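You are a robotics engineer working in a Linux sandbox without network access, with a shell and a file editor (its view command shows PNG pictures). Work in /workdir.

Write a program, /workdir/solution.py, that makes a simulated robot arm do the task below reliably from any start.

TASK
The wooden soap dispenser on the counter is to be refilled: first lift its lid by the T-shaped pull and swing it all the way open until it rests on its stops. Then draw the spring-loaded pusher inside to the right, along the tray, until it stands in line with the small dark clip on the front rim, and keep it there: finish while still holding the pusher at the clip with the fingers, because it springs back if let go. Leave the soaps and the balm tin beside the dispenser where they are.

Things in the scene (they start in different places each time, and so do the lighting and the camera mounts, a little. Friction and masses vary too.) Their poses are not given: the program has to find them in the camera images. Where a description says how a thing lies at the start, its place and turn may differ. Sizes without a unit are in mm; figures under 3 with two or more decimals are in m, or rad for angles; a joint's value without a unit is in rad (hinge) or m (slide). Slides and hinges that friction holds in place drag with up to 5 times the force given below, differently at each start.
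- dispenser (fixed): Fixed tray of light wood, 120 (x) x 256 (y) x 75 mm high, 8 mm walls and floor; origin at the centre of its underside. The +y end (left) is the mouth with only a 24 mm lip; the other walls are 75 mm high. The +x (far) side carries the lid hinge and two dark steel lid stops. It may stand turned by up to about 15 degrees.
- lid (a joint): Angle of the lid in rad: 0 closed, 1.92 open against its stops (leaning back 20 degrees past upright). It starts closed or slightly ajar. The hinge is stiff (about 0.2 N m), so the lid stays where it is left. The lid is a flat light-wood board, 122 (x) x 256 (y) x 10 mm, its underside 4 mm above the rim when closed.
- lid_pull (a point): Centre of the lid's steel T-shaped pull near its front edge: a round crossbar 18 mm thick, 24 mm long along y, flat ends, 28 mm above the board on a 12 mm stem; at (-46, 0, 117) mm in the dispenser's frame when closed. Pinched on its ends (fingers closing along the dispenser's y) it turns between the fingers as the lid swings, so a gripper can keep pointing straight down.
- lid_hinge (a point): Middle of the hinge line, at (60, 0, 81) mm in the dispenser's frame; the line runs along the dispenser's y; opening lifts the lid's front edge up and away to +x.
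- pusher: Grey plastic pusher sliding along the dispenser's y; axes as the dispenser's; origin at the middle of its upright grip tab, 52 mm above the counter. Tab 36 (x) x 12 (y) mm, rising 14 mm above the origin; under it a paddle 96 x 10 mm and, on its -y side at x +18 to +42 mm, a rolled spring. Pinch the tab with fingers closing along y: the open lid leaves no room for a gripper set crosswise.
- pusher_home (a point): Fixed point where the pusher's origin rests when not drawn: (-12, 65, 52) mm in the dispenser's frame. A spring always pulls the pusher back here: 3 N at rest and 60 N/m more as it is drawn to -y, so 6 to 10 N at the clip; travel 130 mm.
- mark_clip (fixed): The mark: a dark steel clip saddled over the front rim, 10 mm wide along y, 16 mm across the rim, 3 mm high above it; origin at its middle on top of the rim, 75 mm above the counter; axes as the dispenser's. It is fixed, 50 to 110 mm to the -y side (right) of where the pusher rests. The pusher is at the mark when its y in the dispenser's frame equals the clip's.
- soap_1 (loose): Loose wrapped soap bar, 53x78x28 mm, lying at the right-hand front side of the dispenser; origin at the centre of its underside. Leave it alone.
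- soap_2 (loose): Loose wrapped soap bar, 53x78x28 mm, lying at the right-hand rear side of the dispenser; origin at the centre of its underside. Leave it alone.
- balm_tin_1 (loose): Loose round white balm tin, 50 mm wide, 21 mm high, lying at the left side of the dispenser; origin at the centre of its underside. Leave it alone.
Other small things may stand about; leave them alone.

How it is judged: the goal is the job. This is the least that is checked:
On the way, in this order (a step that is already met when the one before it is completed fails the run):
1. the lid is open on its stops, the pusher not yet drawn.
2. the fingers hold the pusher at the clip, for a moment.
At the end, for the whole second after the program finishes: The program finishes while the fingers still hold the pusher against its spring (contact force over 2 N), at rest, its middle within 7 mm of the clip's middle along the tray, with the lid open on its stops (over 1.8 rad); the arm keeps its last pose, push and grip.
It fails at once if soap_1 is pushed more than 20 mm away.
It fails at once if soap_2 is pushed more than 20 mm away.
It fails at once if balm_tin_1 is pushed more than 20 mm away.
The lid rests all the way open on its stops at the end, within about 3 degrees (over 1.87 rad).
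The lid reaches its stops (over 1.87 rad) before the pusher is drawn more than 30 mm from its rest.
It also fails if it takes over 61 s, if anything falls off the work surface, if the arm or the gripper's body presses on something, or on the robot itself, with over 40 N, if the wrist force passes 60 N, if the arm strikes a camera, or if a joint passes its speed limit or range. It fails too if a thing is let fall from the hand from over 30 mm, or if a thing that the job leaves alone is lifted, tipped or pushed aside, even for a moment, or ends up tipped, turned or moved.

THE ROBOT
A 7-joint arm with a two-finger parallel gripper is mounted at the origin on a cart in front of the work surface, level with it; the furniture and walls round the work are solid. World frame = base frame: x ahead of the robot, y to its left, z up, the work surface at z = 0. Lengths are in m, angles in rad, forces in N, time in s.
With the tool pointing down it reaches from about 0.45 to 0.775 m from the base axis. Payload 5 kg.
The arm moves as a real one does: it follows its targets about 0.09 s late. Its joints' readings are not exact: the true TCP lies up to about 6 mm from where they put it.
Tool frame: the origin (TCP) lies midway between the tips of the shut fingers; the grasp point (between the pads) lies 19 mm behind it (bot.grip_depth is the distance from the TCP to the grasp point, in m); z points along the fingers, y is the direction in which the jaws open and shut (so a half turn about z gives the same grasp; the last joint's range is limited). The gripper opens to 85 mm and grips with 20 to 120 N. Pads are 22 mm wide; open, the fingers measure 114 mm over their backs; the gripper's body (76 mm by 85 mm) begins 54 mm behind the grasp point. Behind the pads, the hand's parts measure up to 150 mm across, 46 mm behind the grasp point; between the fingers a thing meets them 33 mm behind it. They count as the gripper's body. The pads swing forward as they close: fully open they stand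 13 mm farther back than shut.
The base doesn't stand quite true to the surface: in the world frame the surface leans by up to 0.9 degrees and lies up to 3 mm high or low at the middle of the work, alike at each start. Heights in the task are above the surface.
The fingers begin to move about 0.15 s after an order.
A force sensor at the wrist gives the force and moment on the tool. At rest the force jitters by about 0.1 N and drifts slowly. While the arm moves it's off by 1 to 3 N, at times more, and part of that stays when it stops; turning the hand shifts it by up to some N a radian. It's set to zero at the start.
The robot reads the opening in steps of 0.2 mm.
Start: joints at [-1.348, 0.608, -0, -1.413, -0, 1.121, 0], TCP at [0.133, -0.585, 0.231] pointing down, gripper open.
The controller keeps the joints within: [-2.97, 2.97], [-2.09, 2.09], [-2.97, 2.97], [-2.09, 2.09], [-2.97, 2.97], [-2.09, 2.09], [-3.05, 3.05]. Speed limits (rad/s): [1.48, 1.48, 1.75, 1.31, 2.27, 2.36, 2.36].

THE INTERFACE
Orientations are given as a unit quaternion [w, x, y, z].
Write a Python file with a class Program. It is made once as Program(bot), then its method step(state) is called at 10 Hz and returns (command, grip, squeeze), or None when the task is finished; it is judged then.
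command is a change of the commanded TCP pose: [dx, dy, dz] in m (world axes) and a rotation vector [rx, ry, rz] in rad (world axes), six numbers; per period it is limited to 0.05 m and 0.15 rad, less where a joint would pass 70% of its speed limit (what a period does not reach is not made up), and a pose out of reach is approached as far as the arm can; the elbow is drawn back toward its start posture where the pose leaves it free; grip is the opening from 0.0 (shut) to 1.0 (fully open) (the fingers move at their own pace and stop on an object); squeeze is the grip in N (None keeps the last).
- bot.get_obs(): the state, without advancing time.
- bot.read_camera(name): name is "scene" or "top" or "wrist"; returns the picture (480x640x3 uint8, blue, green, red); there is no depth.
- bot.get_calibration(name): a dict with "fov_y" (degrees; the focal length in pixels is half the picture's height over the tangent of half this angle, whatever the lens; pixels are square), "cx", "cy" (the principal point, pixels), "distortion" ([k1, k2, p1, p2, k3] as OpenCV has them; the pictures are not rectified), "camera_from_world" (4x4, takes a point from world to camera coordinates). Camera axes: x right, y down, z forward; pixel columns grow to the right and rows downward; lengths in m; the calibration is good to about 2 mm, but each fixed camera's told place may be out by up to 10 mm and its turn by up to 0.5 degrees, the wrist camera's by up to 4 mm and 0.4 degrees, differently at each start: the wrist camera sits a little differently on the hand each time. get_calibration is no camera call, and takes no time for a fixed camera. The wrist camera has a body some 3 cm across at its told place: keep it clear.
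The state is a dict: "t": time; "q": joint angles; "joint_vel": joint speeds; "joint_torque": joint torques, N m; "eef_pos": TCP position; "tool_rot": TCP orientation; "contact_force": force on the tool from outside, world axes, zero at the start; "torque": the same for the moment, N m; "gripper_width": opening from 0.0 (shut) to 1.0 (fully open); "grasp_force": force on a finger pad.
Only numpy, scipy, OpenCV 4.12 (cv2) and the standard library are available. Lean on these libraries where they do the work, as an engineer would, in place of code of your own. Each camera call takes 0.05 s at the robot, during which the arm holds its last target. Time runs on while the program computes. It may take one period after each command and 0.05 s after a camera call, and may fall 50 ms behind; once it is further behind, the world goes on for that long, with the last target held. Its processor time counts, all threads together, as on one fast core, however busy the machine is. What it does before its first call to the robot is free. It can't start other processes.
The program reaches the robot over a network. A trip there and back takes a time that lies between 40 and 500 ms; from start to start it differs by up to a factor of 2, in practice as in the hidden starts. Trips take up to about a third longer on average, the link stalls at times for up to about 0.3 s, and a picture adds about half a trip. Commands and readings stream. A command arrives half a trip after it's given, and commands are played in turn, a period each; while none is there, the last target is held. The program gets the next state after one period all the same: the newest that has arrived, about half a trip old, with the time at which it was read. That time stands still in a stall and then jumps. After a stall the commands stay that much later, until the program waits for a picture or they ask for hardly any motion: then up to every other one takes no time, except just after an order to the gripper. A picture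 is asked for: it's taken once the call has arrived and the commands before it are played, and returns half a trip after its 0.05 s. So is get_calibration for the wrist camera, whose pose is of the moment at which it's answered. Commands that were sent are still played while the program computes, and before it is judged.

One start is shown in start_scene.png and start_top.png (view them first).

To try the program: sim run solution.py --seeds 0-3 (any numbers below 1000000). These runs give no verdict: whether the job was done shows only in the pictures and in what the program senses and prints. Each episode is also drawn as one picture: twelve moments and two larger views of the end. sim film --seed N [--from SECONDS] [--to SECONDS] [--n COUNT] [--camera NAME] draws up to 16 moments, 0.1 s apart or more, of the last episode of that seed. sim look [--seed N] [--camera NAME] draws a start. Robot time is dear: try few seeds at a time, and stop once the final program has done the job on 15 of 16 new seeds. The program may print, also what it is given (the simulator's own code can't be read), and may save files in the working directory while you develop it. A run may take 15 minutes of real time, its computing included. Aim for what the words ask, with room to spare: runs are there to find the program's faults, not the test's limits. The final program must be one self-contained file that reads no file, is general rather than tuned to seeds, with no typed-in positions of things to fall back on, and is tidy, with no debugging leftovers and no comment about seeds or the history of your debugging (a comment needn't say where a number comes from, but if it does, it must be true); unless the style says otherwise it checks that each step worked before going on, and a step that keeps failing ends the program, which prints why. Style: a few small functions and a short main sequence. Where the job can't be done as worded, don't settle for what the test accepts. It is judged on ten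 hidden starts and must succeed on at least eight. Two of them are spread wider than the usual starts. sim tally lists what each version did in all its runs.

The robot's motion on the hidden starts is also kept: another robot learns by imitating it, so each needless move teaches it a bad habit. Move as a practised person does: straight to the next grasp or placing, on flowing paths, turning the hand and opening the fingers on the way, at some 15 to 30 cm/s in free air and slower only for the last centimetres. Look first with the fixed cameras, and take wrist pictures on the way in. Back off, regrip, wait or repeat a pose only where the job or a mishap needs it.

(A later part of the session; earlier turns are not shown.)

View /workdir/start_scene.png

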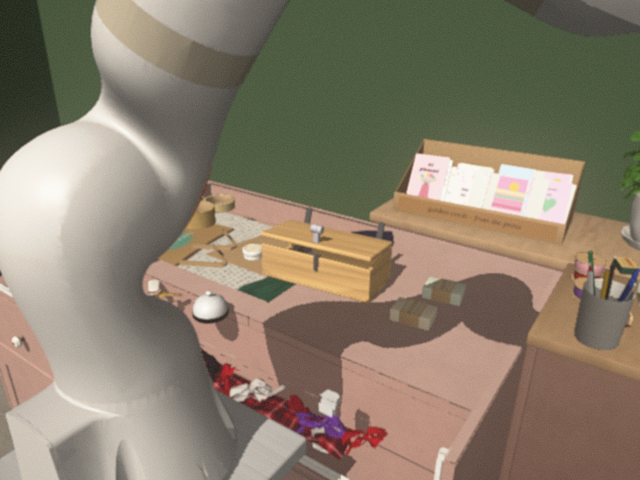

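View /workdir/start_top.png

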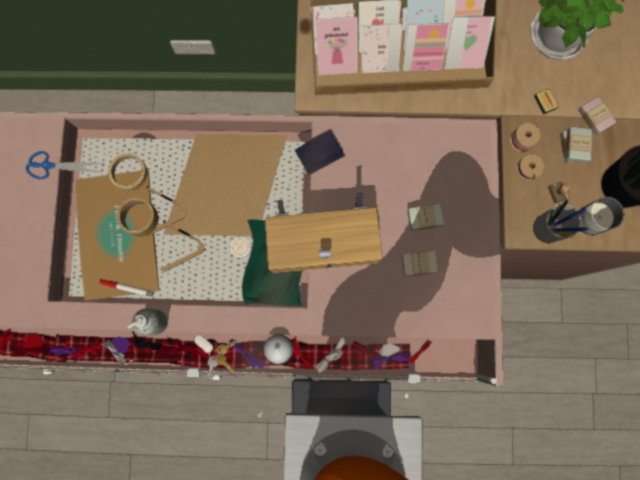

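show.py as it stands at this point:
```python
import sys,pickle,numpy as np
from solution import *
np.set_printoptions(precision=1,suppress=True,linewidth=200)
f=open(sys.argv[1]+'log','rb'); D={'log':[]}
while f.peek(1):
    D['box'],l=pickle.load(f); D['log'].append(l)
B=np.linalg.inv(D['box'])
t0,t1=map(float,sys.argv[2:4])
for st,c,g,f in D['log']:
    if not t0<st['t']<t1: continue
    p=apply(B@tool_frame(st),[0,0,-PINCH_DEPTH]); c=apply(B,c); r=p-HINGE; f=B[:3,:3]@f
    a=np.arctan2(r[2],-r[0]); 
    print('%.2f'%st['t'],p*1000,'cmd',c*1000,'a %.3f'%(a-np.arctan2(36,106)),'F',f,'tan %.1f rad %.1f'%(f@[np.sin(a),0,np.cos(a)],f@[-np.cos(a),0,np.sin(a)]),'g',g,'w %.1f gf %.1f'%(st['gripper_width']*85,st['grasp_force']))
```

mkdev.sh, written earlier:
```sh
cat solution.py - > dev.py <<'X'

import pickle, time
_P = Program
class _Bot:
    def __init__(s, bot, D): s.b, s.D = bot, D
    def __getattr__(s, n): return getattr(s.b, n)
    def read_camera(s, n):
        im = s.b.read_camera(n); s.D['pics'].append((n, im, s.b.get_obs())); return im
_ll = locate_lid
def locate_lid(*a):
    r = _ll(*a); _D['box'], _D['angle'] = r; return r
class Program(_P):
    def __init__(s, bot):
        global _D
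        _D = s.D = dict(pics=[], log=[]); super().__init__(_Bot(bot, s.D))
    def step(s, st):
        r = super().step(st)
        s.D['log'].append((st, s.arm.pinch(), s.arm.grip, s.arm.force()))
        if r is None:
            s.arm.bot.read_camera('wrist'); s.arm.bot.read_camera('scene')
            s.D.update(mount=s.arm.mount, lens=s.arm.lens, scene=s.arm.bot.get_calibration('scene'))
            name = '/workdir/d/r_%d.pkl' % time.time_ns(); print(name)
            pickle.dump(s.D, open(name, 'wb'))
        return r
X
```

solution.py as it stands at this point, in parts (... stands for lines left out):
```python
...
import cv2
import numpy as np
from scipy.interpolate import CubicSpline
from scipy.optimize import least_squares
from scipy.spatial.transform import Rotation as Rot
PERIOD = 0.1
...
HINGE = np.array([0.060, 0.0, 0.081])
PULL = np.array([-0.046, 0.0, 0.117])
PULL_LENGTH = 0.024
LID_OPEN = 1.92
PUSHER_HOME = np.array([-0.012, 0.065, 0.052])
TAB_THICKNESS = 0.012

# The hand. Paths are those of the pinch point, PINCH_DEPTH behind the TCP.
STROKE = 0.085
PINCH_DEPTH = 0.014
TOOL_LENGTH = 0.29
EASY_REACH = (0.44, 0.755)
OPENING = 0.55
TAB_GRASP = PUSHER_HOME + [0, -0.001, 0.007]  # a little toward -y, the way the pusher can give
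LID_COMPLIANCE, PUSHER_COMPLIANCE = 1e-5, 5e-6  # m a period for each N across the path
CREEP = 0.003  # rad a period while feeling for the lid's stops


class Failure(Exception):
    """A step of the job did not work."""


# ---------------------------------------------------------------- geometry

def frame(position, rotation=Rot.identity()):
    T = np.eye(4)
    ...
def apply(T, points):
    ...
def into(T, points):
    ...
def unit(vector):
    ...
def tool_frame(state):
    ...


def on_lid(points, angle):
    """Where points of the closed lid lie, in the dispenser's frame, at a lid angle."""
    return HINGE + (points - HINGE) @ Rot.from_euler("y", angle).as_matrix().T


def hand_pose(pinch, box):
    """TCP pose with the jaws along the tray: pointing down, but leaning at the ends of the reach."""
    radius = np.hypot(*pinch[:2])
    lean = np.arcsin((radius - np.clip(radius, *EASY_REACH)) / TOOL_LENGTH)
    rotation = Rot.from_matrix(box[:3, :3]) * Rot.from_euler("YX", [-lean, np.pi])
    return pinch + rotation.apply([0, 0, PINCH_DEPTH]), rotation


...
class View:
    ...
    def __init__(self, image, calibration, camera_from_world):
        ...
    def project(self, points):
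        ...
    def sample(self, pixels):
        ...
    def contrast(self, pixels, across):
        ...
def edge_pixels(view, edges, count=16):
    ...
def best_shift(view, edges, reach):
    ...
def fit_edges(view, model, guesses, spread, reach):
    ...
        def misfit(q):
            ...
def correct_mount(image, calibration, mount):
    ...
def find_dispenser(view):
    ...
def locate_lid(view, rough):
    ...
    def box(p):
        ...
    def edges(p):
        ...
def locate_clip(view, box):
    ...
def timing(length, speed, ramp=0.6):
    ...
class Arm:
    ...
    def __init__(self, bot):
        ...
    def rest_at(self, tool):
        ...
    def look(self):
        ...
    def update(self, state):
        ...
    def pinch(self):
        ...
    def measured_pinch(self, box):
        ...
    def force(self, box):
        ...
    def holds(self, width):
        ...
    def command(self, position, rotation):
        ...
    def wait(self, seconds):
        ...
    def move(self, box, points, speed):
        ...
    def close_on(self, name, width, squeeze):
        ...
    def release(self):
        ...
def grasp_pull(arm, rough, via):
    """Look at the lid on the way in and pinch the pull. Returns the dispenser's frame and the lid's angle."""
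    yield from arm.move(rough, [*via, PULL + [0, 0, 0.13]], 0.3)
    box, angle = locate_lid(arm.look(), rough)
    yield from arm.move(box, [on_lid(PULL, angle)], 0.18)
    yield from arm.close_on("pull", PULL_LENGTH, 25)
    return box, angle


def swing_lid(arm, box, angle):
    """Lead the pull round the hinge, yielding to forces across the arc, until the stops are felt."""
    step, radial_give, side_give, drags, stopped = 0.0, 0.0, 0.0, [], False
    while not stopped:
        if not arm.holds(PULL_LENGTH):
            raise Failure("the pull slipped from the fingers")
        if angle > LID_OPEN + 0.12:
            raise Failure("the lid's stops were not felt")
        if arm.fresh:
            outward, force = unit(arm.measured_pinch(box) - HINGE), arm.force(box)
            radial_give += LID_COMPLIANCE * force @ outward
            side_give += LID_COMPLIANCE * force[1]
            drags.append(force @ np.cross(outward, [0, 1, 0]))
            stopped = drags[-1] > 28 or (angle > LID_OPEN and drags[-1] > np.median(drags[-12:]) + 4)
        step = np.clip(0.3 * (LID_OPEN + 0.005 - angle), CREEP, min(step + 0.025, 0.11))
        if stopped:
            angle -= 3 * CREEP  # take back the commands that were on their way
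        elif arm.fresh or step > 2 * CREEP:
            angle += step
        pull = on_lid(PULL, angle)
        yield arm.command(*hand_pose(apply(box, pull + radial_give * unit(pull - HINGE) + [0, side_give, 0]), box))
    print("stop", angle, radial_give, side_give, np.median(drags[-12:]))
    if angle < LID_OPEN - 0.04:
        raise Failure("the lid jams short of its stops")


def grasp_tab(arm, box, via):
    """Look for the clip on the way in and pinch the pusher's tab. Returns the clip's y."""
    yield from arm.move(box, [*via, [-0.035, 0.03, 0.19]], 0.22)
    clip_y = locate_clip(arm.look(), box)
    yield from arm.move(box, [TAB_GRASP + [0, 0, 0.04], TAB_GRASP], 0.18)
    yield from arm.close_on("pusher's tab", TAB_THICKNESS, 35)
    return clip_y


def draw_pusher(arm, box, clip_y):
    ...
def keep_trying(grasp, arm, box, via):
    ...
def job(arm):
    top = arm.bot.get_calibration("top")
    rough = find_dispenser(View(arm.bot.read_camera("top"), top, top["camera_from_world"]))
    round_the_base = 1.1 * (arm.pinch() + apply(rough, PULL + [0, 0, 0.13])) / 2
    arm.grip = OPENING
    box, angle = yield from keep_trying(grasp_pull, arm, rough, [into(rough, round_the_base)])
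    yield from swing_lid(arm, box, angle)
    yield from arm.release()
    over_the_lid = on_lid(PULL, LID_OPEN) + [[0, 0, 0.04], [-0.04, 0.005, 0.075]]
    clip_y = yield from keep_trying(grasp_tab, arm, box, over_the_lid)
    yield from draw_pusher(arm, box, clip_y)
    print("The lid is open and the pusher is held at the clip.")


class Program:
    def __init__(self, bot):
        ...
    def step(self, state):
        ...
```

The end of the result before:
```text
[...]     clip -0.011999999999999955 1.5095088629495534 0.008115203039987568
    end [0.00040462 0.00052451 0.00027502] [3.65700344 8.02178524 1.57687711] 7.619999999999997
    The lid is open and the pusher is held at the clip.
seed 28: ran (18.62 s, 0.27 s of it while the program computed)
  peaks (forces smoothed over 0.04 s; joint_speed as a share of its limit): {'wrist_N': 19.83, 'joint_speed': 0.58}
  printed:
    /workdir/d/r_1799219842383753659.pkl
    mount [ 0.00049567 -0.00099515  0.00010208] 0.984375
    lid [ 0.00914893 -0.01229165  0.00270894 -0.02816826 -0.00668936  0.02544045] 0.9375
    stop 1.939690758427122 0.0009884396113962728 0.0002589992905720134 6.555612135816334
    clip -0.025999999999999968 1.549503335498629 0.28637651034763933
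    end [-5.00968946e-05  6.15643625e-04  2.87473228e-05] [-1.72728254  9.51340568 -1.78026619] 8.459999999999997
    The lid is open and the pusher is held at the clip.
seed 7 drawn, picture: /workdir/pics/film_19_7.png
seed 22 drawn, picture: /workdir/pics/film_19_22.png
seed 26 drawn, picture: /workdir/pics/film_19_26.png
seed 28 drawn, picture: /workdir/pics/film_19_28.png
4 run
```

```bash
cd /workdir; python3 show.py d/r_1799219842951108216.pkl 4.5 11.2;  python3 show.py d/r_1799219842169701728.pkl 5 11.5 | awk 'NR<12||NR>38'; cat > chk.py <<'E'
import glob,pickle
from solution import *
np.set_printoptions(precision=1,suppress=True)
T=[]
for f in sorted(glob.glob('d/r_*pkl')):
    D=pickle.load(open(f,'rb')); box=D['box']; W=[p for p in D['pics'] if p[0]=='wrist']
    row=[]
    for k in (2,3,4):
        _,im,st=W[k]; v=View(im,D['lens'],D['mount']@np.linalg.inv(tool_frame(st))); im=v.image.copy()
        if k==2:
            for a,c in ((1.87,(0,0,255)),(1.92,(255,0,0))):
                P=on_lid(np.array([[-.062,-.128,.079],[-.062,.128,.079],[-.062,.128,.089],[-.062,-.128,.089]]),a)
                cv2.polylines(im,[(v.project(apply(box,P))*16).astype(np.int32)],True,c,1,cv2.LINE_AA,4)
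        for P in ([[-.06,-.128,.075],[-.06,.128,.075]],[[.052,-.128,.075],[.052,.128,.075]],[[-.052,-.12,.075],[.052,-.12,.075]],[[-.052,.12,.024],[.052,.12,.024]]):
            cv2.polylines(im,[(v.project(apply(box,P))*16).astype(np.int32)],False,(0,255,0),1,cv2.LINE_AA,4)
        row.append(im)
    T.append(np.hstack(row))
cv2.imwrite('d/t.png',np.vstack(T))
E
python3 chk.py
```

View /workdir/d/t.png

```text
4.56 [-47.2  -1.7 204. ] cmd [-44.6  -0.6 155.5] a 0.526 F [-0.2 -0.1  0.3] tan 0.1 rad 0.3 g 0.55 w 46.7 gf 0.0
4.65 [-46.3  -1.4 187.9] cmd [-43.8  -0.3 141.5] a 0.461 F [-0.1  0.3  0.4] tan 0.2 rad 0.4 g 0.55 w 46.7 gf 0.0
4.69 [-45.9  -1.2 180.4] cmd [-43.2  -0.1 131.9] a 0.427 F [ 0.3 -0.5 -0.3] tan 0.0 rad -0.4 g 0.55 w 46.7 gf 0.0
4.69 [-45.9  -1.2 180.4] cmd [-42.9  -0.  126.8] a 0.427 F [ 0.3 -0.5 -0.3] tan 0.0 rad -0.4 g 0.55 w 46.7 gf 0.0
4.96 [-44.7  -0.7 155.6] cmd [-42.8  -0.  125.2] a 0.291 F [-0.2  0.2 -0.2] tan -0.2 rad 0.0 g 0.55 w 46.7 gf 0.0
5.06 [-44.5  -0.7 154.9] cmd [-42.8  -0.  125.2] a 0.288 F [-0.3 -0.2  3.3] tan 2.5 rad 2.1 g 0.55 w 46.7 gf 0.0
5.16 [-43.8  -0.5 145.2] cmd [-42.8  -0.  125.2] a 0.227 F [-0.7 -0.5 -0.7] tan -1.0 rad 0.2 g 0.0 w 46.7 gf 0.0
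5.25 [-43.4  -0.3 135.5] cmd [-42.8  -0.  125.2] a 0.157 F [-0.2  0.1 -1.1] tan -1.1 rad -0.3 g 0.0 w 46.7 gf 0.0
5.35 [-43.1  -0.1 128.8] cmd [-42.8  -0.  125.2] a 0.106 F [-0.2 -0.1 -1.1] tan -1.0 rad -0.3 g 0.0 w 46.7 gf 0.0
5.46 [-43.   -0.1 125.8] cmd [-42.8  -0.  125.2] a 0.083 F [-0.  -0.3 -0.3] tan -0.3 rad -0.1 g 0.0 w 46.7 gf 0.0
5.56 [-42.9  -0.1 125.2] cmd [-42.8  -0.  125.2] a 0.079 F [-0.2 -0.4  0.1] tan -0.0 rad 0.2 g 0.0 w 46.7 gf 0.0
5.65 [-42.9  -0.1 125.2] cmd [-42.8  -0.  125.2] a 0.079 F [-0.3 -0.3  0.2] tan 0.1 rad 0.3 g 0.0 w 46.7 gf 0.0
5.76 [-42.8  -0.1 125.2] cmd [-42.8  -0.  125.2] a 0.079 F [-0.  -0.3  0.3] tan 0.3 rad 0.1 g 0.0 w 33.5 gf 0.0
5.86 [-42.9  -0.7 125.2] cmd [-41.7  -0.1 127.8] a 0.078 F [-1.2 -6.4  1.1] tan 0.5 rad 1.6 g 0.0 w 23.3 gf 33.4
5.95 [-42.9  -0.6 125.2] cmd [-39.3  -0.1 132.8] a 0.078 F [-1.  -8.3  1.3] tan 0.8 rad 1.5 g 0.0 w 23.3 gf 33.5
6.06 [-42.9  -0.6 125.2] cmd [-35.1  -0.2 140.1] a 0.078 F [-1.7 -8.5  1.1] tan 0.3 rad 2.0 g 0.0 w 23.3 gf 33.5
6.06 [-42.9  -0.6 125.2] cmd [-28.7  -0.2 149.3] a 0.078 F [-1.7 -8.5  1.1] tan 0.3 rad 2.0 g 0.0 w 23.3 gf 33.5
6.25 [-42.9  -0.6 125.3] cmd [-20.7  -0.3 158.6] a 0.079 F [-1.2 -7.9 -3.1] tan -3.3 rad -0.1 g 0.0 w 23.3 gf 33.1
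6.36 [-42.2  -0.6 127.1] cmd [-11.7  -0.4 167. ] a 0.097 F [ 0.1 -7.4 -7.9] tan -7.1 rad -3.3 g 0.0 w 23.3 gf 32.5
6.46 [-40.1  -0.6 131.4] cmd [ -1.8  -0.4 174.3] a 0.139 F [-0.6 -6.3 -7.5] tan -7.0 rad -2.8 g 0.0 w 23.3 gf 32.3
6.56 [-36.5  -0.7 138. ] cmd [  8.8  -0.5 180.5] a 0.206 F [-2.5 -4.8 -7.1] tan -7.4 rad -1.5 g 0.0 w 23.3 gf 32.4
6.66 [-30.9  -0.7 146.6] cmd [ 20.1  -0.5 185.6] a 0.298 F [-5.  -4.8 -4.4] tan -6.5 rad 1.5 g 0.0 w 23.3 gf 32.5
6.75 [-24.1  -0.7 155. ] cmd [ 31.8  -0.6 189.4] a 0.394 F [-6.8 -3.9 -3. ] tan -6.8 rad 3.2 g 0.0 w 23.3 gf 32.6
6.84 [-16.3  -0.7 163. ] cmd [ 43.8  -0.6 191.8] a 0.494 F [-8.2 -3.7 -1.3] tan -6.9 rad 4.7 g 0.0 w 23.3 gf 32.8
6.96 [ -5.2  -0.7 172. ] cmd [ 56.1  -0.6 193. ] a 0.622 F [-8.7 -1.4  2.4] tan -5.7 rad 7.0 g 0.0 w 23.3 gf 33.3
7.04 [  3.5  -0.7 177.6] cmd [ 68.4  -0.7 192.8] a 0.714 F [-9.8 -1.9  3.5] tan -6.7 rad 8.0 g 0.0 w 23.3 gf 33.5
7.16 [ 16.4  -0.7 184.1] cmd [ 80.7  -0.7 191.4] a 0.843 F [-10.1  -1.7   7. ] tan -6.5 rad 10.4 g 0.0 w 23.3 gf 34.0
7.25 [ 27.1  -0.8 187.9] cmd [ 92.7  -0.7 188.5] a 0.945 F [-8.7 -1.2  6.6] tan -6.4 rad 8.9 g 0.0 w 23.3 gf 34.1
7.25 [ 27.1  -0.8 187.9] cmd [104.3  -0.7 184.3] a 0.945 F [-8.7 -1.2  6.6] tan -6.4 rad 8.9 g 0.0 w 23.3 gf 34.1
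7.46 [ 52.5  -0.8 192.7] cmd [112.7  -0.7 180.3] a 1.176 F [-6.5 -1.4  7.4] tan -6.0 rad 7.8 g 0.0 w 23.3 gf 34.4
7.56 [ 64.9  -0.9 193. ] cmd [118.4  -0.7 177.2] a 1.287 F [-6.6 -0.9  8.6] tan -7.0 rad 8.3 g 0.0 w 23.3 gf 34.6
7.66 [ 77.2  -0.9 191.9] cmd [122.3  -0.7 174.8] a 1.397 F [-4.6 -1.7  8. ] tan -5.8 rad 7.2 g 0.0 w 23.3 gf 34.8
7.75 [ 88.4  -0.9 189.7] cmd [125.   -0.7 173. ] a 1.499 F [-3.9 -1.3  8.9] tan -6.0 rad 7.6 g 0.0 w 23.3 gf 35.0
7.85 [100.2  -1.  186.1] cmd [126.9  -0.8 171.8] a 1.609 F [-2.  -2.9  9.9] tan -5.4 rad 8.6 g 0.0 w 23.3 gf 35.3
7.96 [110.4  -1.  181.8] cmd [128.2  -0.8 170.9] a 1.707 F [-0.8 -2.6  9.6] tan -5.0 rad 8.3 g 0.0 w 23.3 gf 35.5
8.05 [116.5  -1.  178.7] cmd [129.1  -0.8 170.3] a 1.767 F [ 0.  -2.9 10.3] tan -5.1 rad 9.0 g 0.0 w 23.3 gf 35.6
8.16 [121.4  -1.1 175.8] cmd [129.8  -0.8 169.9] a 1.818 F [-0.4 -3.   9.5] tan -5.5 rad 7.8 g 0.0 w 23.3 gf 35.6
8.26 [124.4  -1.1 173.9] cmd [130.3  -0.9 169.6] a 1.849 F [-0.1 -2.9  8.8] tan -5.1 rad 7.2 g 0.0 w 23.3 gf 35.6
8.35 [126.3  -1.1 172.6] cmd [130.6  -0.9 169.4] a 1.870 F [-0.5 -3.1  7.9] tan -5.1 rad 6.1 g 0.0 w 23.3 gf 35.6
8.46 [127.9  -1.1 171.5] cmd [130.9  -0.9 169.2] a 1.887 F [-1.2 -2.5  7.2] tan -5.3 rad 5.0 g 0.0 w 23.3 gf 35.5
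8.56 [128.9  -1.1 170.8] cmd [131.2  -1.  169.1] a 1.898 F [-2.  -2.8  6.5] tan -5.6 rad 3.9 g 0.0 w 23.3 gf 35.4
8.66 [129.6  -1.1 170.3] cmd [131.5  -1.  168.9] a 1.906 F [-1.6 -2.3  6.2] tan -5.1 rad 3.9 g 0.0 w 23.3 gf 35.4
8.75 [130.   -1.1 169.9] cmd [131.8  -1.  168.7] a 1.911 F [-2.6 -1.9  5.8] tan -5.6 rad 2.9 g 0.0 w 23.3 gf 35.3
8.86 [130.4  -1.2 169.7] cmd [132.   -1.  168.5] a 1.915 F [-3.  -1.8  5.7] tan -5.9 rad 2.6 g 0.0 w 23.3 gf 35.3
8.96 [130.7  -1.2 169.4] cmd [132.3  -1.  168.3] a 1.918 F [-2.7 -1.6  5.3] tan -5.4 rad 2.5 g 0.0 w 23.3 gf 35.3
9.06 [131.   -1.2 169.2] cmd [132.6  -1.1 168.1] a 1.921 F [-3.  -1.4  4.9] tan -5.4 rad 1.9 g 0.0 w 23.3 gf 35.2
9.15 [131.2  -1.2 169.1] cmd [132.9  -1.1 167.9] a 1.923 F [-3.2 -0.9  4.9] tan -5.5 rad 1.8 g 0.0 w 23.3 gf 35.2
9.26 [131.5  -1.2 168.8] cmd [133.1  -1.1 167.7] a 1.927 F [-3.  -1.2  4.6] tan -5.2 rad 1.7 g 0.0 w 23.3 gf 35.2
9.36 [131.8  -1.2 168.6] cmd [133.4  -1.1 167.5] a 1.930 F [-2.9 -0.8  4.2] tan -4.9 rad 1.4 g 0.0 w 23.3 gf 35.2
9.45 [132.   -1.2 168.5] cmd [133.7  -1.1 167.3] a 1.932 F [-2.9 -0.8  4.4] tan -5.0 rad 1.6 g 0.0 w 23.3 gf 35.1
9.56 [132.3  -1.2 168.2] cmd [133.9  -1.1 167. ] a 1.936 F [-3.  -0.8  4.3] tan -5.0 rad 1.4 g 0.0 w 23.3 gf 35.1
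9.66 [132.6  -1.2 168. ] cmd [134.2  -1.1 166.8] a 1.939 F [-2.8 -0.5  4.1] tan -4.8 rad 1.4 g 0.0 w 23.3 gf 35.1
9.76 [132.8  -1.2 167.8] cmd [134.5  -1.1 166.6] a 1.942 F [-4.  -0.5  5.5] tan -6.6 rad 1.7 g 0.0 w 23.3 gf 35.1
9.86 [132.9  -1.2 167.7] cmd [133.7  -1.1 167.3] a 1.943 F [-9.3 -0.  11.5] tan -14.5 rad 2.8 g 0.0 w 23.3 gf 35.9
9.96 [133.   -1.2 167.6] cmd [133.7  -1.1 167.3] a 1.944 F [-13.4  -0.   16.9] tan -21.1 rad 4.4 g 0.55 w 23.3 gf 36.6
10.06 [133.1  -1.2 167.6] cmd [133.7  -1.1 167.3] a 1.945 F [-17.8   0.   22.3] tan -28.0 rad 5.6 g 0.55 w 23.3 gf 37.3
10.16 [133.2  -1.2 167.5] cmd [133.7  -1.1 167.7] a 1.946 F [-22.6   0.5  27.7] tan -35.2 rad 6.5 g 0.55 w 23.3 gf 38.0
10.26 [133.2  -1.2 167.5] cmd [133.8  -1.  170.7] a 1.946 F [-25.    0.4  30.7] tan -38.9 rad 7.3 g 0.55 w 23.3 gf 38.6
10.36 [133.1  -1.2 167.6] cmd [133.8  -0.8 178.5] a 1.944 F [-15.1  -0.2  16.7] tan -22.3 rad 3.0 g 0.55 w 23.3 gf 36.8
10.46 [133.1  -1.2 167.7] cmd [133.3  -0.4 191.3] a 1.944 F [-13.4  -0.3  15.2] tan -20.0 rad 2.9 g 0.55 w 23.3 gf 36.6
10.56 [133.7  -1.2 167.4] cmd [130.3  -0.  207.6] a 1.950 F [-0.3 -0.3 -0.2] tan -0.1 rad -0.3 g 0.55 w 36.5 gf 0.0
10.66 [133.7  -1.2 167.7] cmd [122.2   0.3 223.9] a 1.948 F [-0.2 -0.3 -1.1] tan 0.6 rad -1.0 g 0.55 w 46.7 gf 0.0
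10.76 [133.7  -1.1 170.1] cmd [109.2   0.3 238.2] a 1.934 F [-0.3 -0.3 -1.3] tan 0.6 rad -1.2 g 0.55 w 46.7 gf 0.0
10.85 [133.7  -0.9 175.9] cmd [ 93.5   0.3 250.2] a 1.904 F [-0.6 -0.5 -1.4] tan 0.4 rad -1.5 g 0.55 w 46.7 gf 0.0
10.96 [133.2  -0.6 188. ] cmd [ 78.7   0.2 259.4] a 1.844 F [-0.1 -0.1 -1.8] tan 0.9 rad -1.5 g 0.55 w 46.7 gf 0.0
11.06 [130.8  -0.2 203.2] cmd [ 68.    0.1 265.6] a 1.769 F [ 1.8  0.6 -0.6] tan 1.8 rad 0.4 g 0.55 w 46.7 gf 0.0
11.16 [124.1   0.  219.4] cmd [ 62.    0.  268.9] a 1.677 F [1.7 0.1 0.8] tan 1.2 rad 1.4 g 0.55 w 46.7 gf 0.0
5.06 [-44.8   0.7 131. ] cmd [-43.8   0.  122.9] a 0.118 F [ 0.1 -0.5 -0.6] tan -0.6 rad -0.3 g 0.55 w 46.7 gf 0.0
5.17 [-44.2   0.2 125.2] cmd [-43.8   0.  122.9] a 0.074 F [ 0.5 -0.2 -0.1] tan 0.1 rad -0.5 g 0.0 w 46.7 gf 0.0
5.27 [-43.9   0.  123.2] cmd [-43.8   0.  122.9] a 0.059 F [ 0.3 -0.6  0.2] tan 0.3 rad -0.2 g 0.0 w 46.7 gf 0.0
5.36 [-43.8  -0.  122.9] cmd [-43.8   0.  122.9] a 0.056 F [ 0.3 -0.7  0.2] tan 0.3 rad -0.2 g 0.0 w 46.7 gf 0.0
5.47 [-43.8  -0.  122.9] cmd [-43.8   0.  122.9] a 0.056 F [ 0.5 -0.7  0.3] tan 0.4 rad -0.4 g 0.0 w 40.8 gf 0.0
5.57 [-43.8  -0.  122.9] cmd [-43.8   0.  122.9] a 0.056 F [ 0.2 -0.7  0.1] tan 0.2 rad -0.1 g 0.0 w 26.1 gf 0.0
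5.64 [-43.8   0.  122.9] cmd [-42.7   0.  125.5] a 0.057 F [-0.8  0.1  2.4] tan 2.0 rad 1.6 g 0.0 w 23.3 gf 31.4
5.76 [-43.8   0.  122.9] cmd [-40.4   0.  130.6] a 0.057 F [-1.   0.4  2.8] tan 2.3 rad 2.0 g 0.0 w 23.3 gf 31.4
5.87 [-43.6   0.  123.6] cmd [-36.4   0.  138. ] a 0.062 F [  1.3  -0.  -11.8] tan -10.4 rad -5.7 g 0.0 w 23.3 gf 29.6
5.96 [-42.5   0.  126.2] cmd [-30.1   0.  147.2] a 0.088 F [  2.    0.6 -15.4] tan -13.3 rad -8.1 g 0.0 w 23.3 gf 29.1
6.06 [-40.1   0.1 131.6] cmd [-22.3   0.  156.7] a 0.140 F [ -1.2   1.1 -14.4] tan -13.4 rad -5.4 g 0.0 w 23.3 gf 29.1
8.85 [132.1   1.5 169.9] cmd [133.3   1.3 169.1] a 1.925 F [-7.1  2.1 10.3] tan -12.0 rad 3.5 g 0.0 w 23.3 gf 34.1
8.96 [132.4   1.5 169.7] cmd [133.6   1.4 168.9] a 1.928 F [-7.3  1.9 10. ] tan -12.0 rad 3.1 g 0.0 w 23.3 gf 34.0
9.06 [132.7   1.5 169.5] cmd [133.9   1.4 168.7] a 1.931 F [-7.   1.3  9.8] tan -11.6 rad 3.1 g 0.0 w 23.3 gf 34.0
9.17 [133.    1.5 169.2] cmd [134.2   1.4 168.5] a 1.934 F [-7.2  1.4  9.4] tan -11.5 rad 2.7 g 0.0 w 23.3 gf 34.0
9.27 [133.2   1.5 169. ] cmd [134.5   1.4 168.3] a 1.937 F [-7.7  0.9  9.3] tan -11.8 rad 2.2 g 0.0 w 23.3 gf 34.0
9.37 [133.5   1.5 168.8] cmd [134.7   1.4 168.1] a 1.940 F [-7.7  0.9  9.3] tan -11.9 rad 2.2 g 0.0 w 23.3 gf 34.0
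9.47 [133.8   1.5 168.6] cmd [135.    1.4 167.9] a 1.943 F [-7.6  0.7  9.5] tan -11.9 rad 2.4 g 0.0 w 23.3 gf 34.0
9.56 [134.    1.5 168.4] cmd [135.3   1.4 167.7] a 1.946 F [-7.6  1.   9.2] tan -11.7 rad 2.1 g 0.0 w 23.3 gf 34.0
9.67 [134.3   1.5 168.2] cmd [135.6   1.4 167.5] a 1.949 F [-7.4  0.9  9.4] tan -11.7 rad 2.4 g 0.0 w 23.3 gf 34.0
9.77 [134.6   1.5 168. ] cmd [135.8   1.4 167.3] a 1.952 F [-7.4  1.1  9.5] tan -11.8 rad 2.4 g 0.0 w 23.3 gf 34.0
9.85 [134.8   1.5 167.8] cmd [136.1   1.5 167.1] a 1.955 F [-7.8  0.8  8.9] tan -11.7 rad 1.7 g 0.0 w 23.3 gf 34.0
9.96 [135.1   1.5 167.6] cmd [136.4   1.5 166.8] a 1.958 F [-9.2  0.8 11.4] tan -14.4 rad 2.6 g 0.0 w 23.3 gf 34.2
10.07 [135.2   1.5 167.5] cmd [135.6   1.5 167.6] a 1.959 F [-14.6   0.8  18.5] tan -23.2 rad 4.4 g 0.0 w 23.3 gf 35.1
10.15 [135.3   1.5 167.4] cmd [135.6   1.5 167.6] a 1.960 F [-18.6   0.9  23.8] tan -29.6 rad 5.7 g 0.55 w 23.3 gf 35.7
10.26 [135.2   1.5 167.5] cmd [135.6   1.5 167.6] a 1.960 F [-17.1   0.9  20.1] tan -26.1 rad 3.9 g 0.55 w 23.3 gf 35.5
10.36 [135.1   1.5 167.6] cmd [135.6   1.5 167.9] a 1.958 F [-8.   0.3  7.2] tan -10.8 rad 0.2 g 0.55 w 23.3 gf 33.8
10.46 [135.3   1.5 167.5] cmd [135.5   1.3 171. ] a 1.960 F [-0.1 -0.7  0.7] tan -0.5 rad 0.4 g 0.55 w 26.9 gf 0.0
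10.56 [135.6   1.4 167.6] cmd [135.1   1.  178.6] a 1.961 F [-0.1 -0.3  0.4] tan -0.3 rad 0.2 g 0.55 w 41.4 gf 0.0
10.66 [135.6   1.4 168.4] cmd [134.    0.6 191.4] a 1.956 F [ 0.6 -0.5  0.2] tan 0.3 rad 0.5 g 0.55 w 46.7 gf 0.0
10.76 [135.3   1.3 172. ] cmd [130.3   0.  207.6] a 1.935 F [-0.6 -0.6 -1.2] tan 0.3 rad -1.3 g 0.55 w 46.7 gf 0.0
10.87 [134.8   0.9 181. ] cmd [121.7  -0.3 223.9] a 1.885 F [ 0.7 -0.8 -0.8] tan 1.1 rad -0.2 g 0.55 w 46.7 gf 0.0
10.95 [133.6   0.5 191.6] cmd [108.6  -0.4 238.1] a 1.830 F [-0.3 -0.4 -0.6] tan 0.1 rad -0.7 g 0.55 w 46.7 gf 0.0
11.07 [128.5  -0.  210. ] cmd [ 93.   -0.4 250.1] a 1.732 F [ 1.5 -0.7 -1.1] tan 1.8 rad -0.3 g 0.55 w 46.7 gf 0.0
11.17 [119.3  -0.4 225.8] cmd [ 78.4  -0.2 259.4] a 1.632 F [ 1.2 -0.2  0. ] tan 1.1 rad 0.5 g 0.55 w 46.7 gf 0.0
11.27 [106.1  -0.5 239.7] cmd [ 67.8  -0.1 265.6] a 1.526 F [ 0.5 -0.3  0.2] tan 0.4 rad 0.4 g 0.55 w 46.7 gf 0.0
11.37 [ 91.1  -0.4 251.3] cmd [ 62.   -0.  268.9] a 1.424 F [-0.2 -1.2  0.5] tan -0.3 rad 0.4 g 0.55 w 46.7 gf 0.0
11.46 [ 78.4  -0.3 259.5] cmd [ 60.1  -0.  270. ] a 1.346 F [-1.  -1.4 -0.4] tan -1.0 rad -0.5 g 0.55 w 46.7 gf 0.0
```

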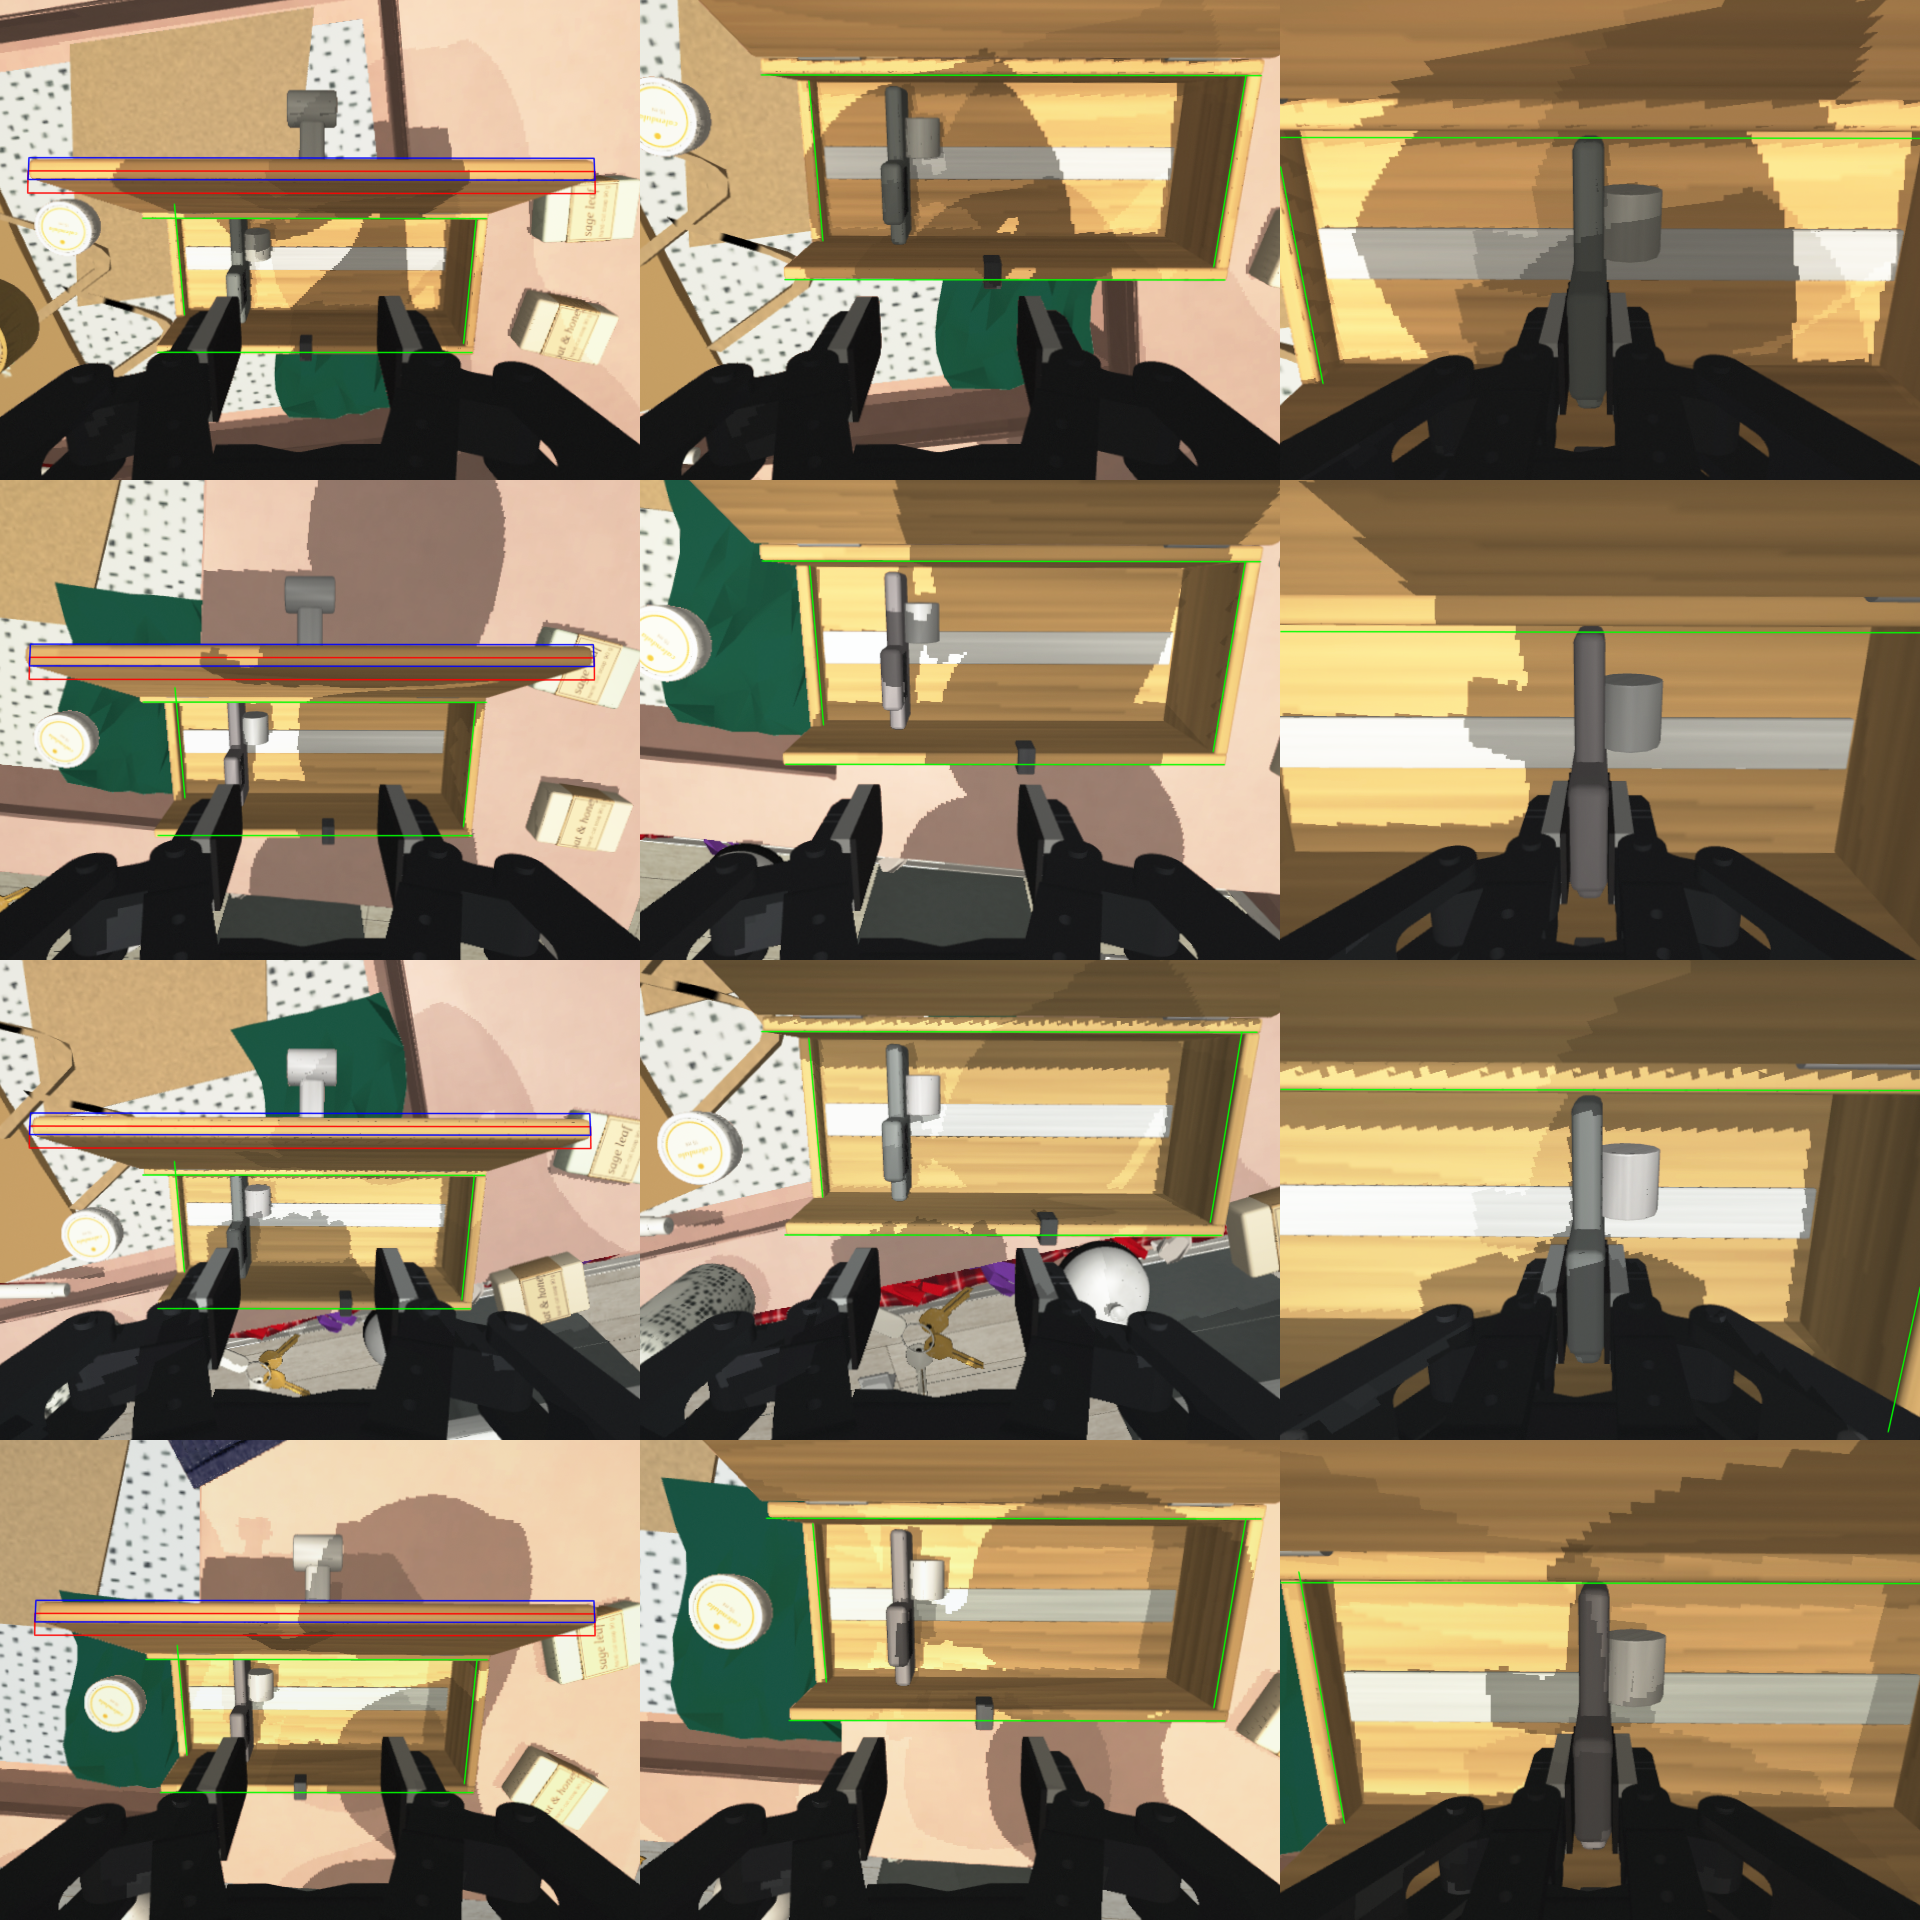

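```bash
cd /workdir; python3 - <<'E'
s=open('solution.py').read()
def rep(a,b):
    global s
    assert s.count(a)==1,a
    s=s.replace(a,b)
def between(a,b,new):
    global s
    s=s[:s.index(a)]+new+s[s.index(b):]
between('def swing_lid','def grasp_tab','''def swing_lid(arm, box, angle):
    """Lead the pull round the hinge, yielding to forces across the arc, until the stops are felt."""
    step, radial_give, side_give, drags = 0.0, 0.0, 0.0, []
    for _ in range(100):
        if not arm.holds(PULL_LENGTH):
            raise Failure("the pull slipped from the fingers")
        pinch, force = arm.measured_pinch(box), arm.force(box)
        outward, reached = unit(pinch - HINGE), bearing(pinch) - bearing(PULL)
        if arm.fresh:
            radial_give += LID_COMPLIANCE * force @ outward
            side_give += LID_COMPLIANCE * force[1]
            drags.append(force @ np.cross(outward, [0, 1, 0]))
        stopped = arm.fresh and (drags[-1] > 28 or (angle > LID_OPEN and drags[-1] > np.median(drags[-12:]) + 4))
        step = np.clip(0.3 * (LID_OPEN + 0.01 - angle), CREEP, min(step + 0.025, 0.11))
        angle = reached if stopped else min(angle + step, max(LID_OPEN, reached + MAX_LEAD))
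        pull = on_lid(PULL, angle)
        yield arm.command(*hand_pose(apply(box, pull + radial_give * unit(pull - HINGE) + [0, side_give, 0]), box))
        if stopped and reached < LID_OPEN - 0.04:
            raise Failure("the lid jams short of its stops")
        if stopped:
            print("stop", reached, radial_give, side_give, np.median(drags[-12:]))
            return
    raise Failure("the lid's stops were not felt")


''')
rep('def hand_pose','''def bearing(point):
    """The angle of a point of the dispenser's frame about the hinge."""
    x, _, z = point - HINGE
    return np.arctan2(z, -x)


def hand_pose''')
rep('''    radius = np.hypot(*pinch[:2])
    lean = np.arcsin((radius - np.clip(radius, *EASY_REACH)) / TOOL_LENGTH)
''','''    radius, wrist_rise = np.hypot(*pinch[:2]), pinch[2] + TOOL_LENGTH - SHOULDER_HEIGHT
    nearest, farthest = np.sqrt(WRIST_REACH ** 2 - wrist_rise ** 2)
    lean = np.arcsin((radius - np.clip(radius, nearest, farthest)) / TOOL_LENGTH)
''')
between('# The hand.','class Failure','''# The arm and the hand. Paths are those of the pinch point, PINCH_DEPTH behind the TCP.
PINCH_DEPTH = 0.014
TOOL_LENGTH = 0.29  # wrist to pinch point
SHOULDER_HEIGHT = 0.36
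WRIST_REACH = np.array([0.435, 0.765])  # shoulder to wrist, the elbow clear of both its extremes
STROKE = 0.085
OPENING = 0.55

# The job.
LID_VIEWPOINT = PULL + [0, 0, 0.13]
CLIP_VIEWPOINT = np.array([-0.035, 0.03, 0.19])
TAB_GRASP = PUSHER_HOME + [0, -0.001, 0.007]  # a little toward -y, the way the pusher can give
LID_COMPLIANCE, PUSHER_COMPLIANCE = 1e-5, 5e-6  # m a period for each N across the path
CREEP = 0.003  # rad a period while feeling for the lid's stops
MAX_LEAD = 0.012  # rad the command may then run ahead of the hand, which bounds the force on the stops


''')
s=s.replace("PULL + [0, 0, 0.13]], 0.3","LID_VIEWPOINT], 0.3").replace("apply(rough, PULL + [0, 0, 0.13])","apply(rough, LID_VIEWPOINT)").replace("[*via, [-0.035, 0.03, 0.19]]","[*via, CLIP_VIEWPOINT]")
open('solution.py','w').write(s)
E
sh mkdev.sh; sed 's/\[0.435, 0.765\]/[0.475, 0.725]/' dev.py > dev2.py; mv d/r_* old; sim run dev2.py --seeds 1,7,22
```

```text
seed 1: ran (17.42 s, 0.23 s of it while the program computed)
  peaks (forces smoothed over 0.04 s; joint_speed as a share of its limit): {'wrist_N': 24.88, 'joint_speed': 0.54}
  printed:
    /workdir/d/r_1799219952186708085.pkl
    mount [-0.00284261 -0.00189284 -0.00233517] 0.984375
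    lid [ 0.00200522 -0.01721929  0.00151811 -0.021925   -0.00160671  0.15369916] 1.0
    stop 1.9471214343687304 0.0020103375753379457 -0.00036682491798100005 7.852493953648112
    clip -0.019999999999999962 1.1858954599925455 0.15953566346849832
    end [-0.00010409  0.00049647  0.00023377] [-1.60965874  8.78226056  0.70302791] 8.099999999999998
    The lid is open and the pusher is held at the clip.
seed 7: ran (18.07 s, 0.25 s of it while the program computed)
  peaks (forces smoothed over 0.04 s; joint_speed as a share of its limit): {'wrist_N': 19.05, 'joint_speed': 0.6}
  printed:
    /workdir/d/r_1799219952045040305.pkl
    mount [-0.0013438  -0.00027643 -0.0026218 ] 0.984375
    lid [ 0.00143504 -0.00170475  0.00232103  0.00029375 -0.00637111  0.04067348] 0.921875
    stop 1.9490044007460328 0.0015880696494446787 0.00022283466807449515 5.941393266690552
    clip 0.007500000000000062 1.701364578519549 0.2664383956364229
    end [-1.22893884e-04  6.10488866e-04  9.77296615e-05] [-1.22004788  6.85545316  0.34876779] 6.449999999999997
    The lid is open and the pusher is held at the clip.
seed 22: ran (18.42 s, 0.24 s of it while the program computed)
  peaks (forces smoothed over 0.04 s; joint_speed as a share of its limit): {'wrist_N': 26.26, 'joint_speed': 0.6}
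  printed:
    /workdir/d/r_1799219952072250119.pkl
    mount [-0.00278578  0.00131708 -0.00036776] 0.984375
    lid [ 0.00374987  0.00291693  0.00250204  0.00733345 -0.00620231  0.07862852] 1.0
    stop 1.9424898366338232 0.001578825017210174 -0.001124250261337141 5.3853934079458785
    clip 0.013500000000000068 1.3585862954457608 0.07553725242614795
    end [-0.00016575  0.00045738  0.00018458] [-2.33240447  6.34578181  3.53447021] 6.089999999999996
    The lid is open and the pusher is held at the clip.
seed 1 drawn, picture: /workdir/pics/film_22_1.png
seed 7 drawn, picture: /workdir/pics/film_22_7.png
seed 22 drawn, picture: /workdir/pics/film_22_22.png
3 run
```

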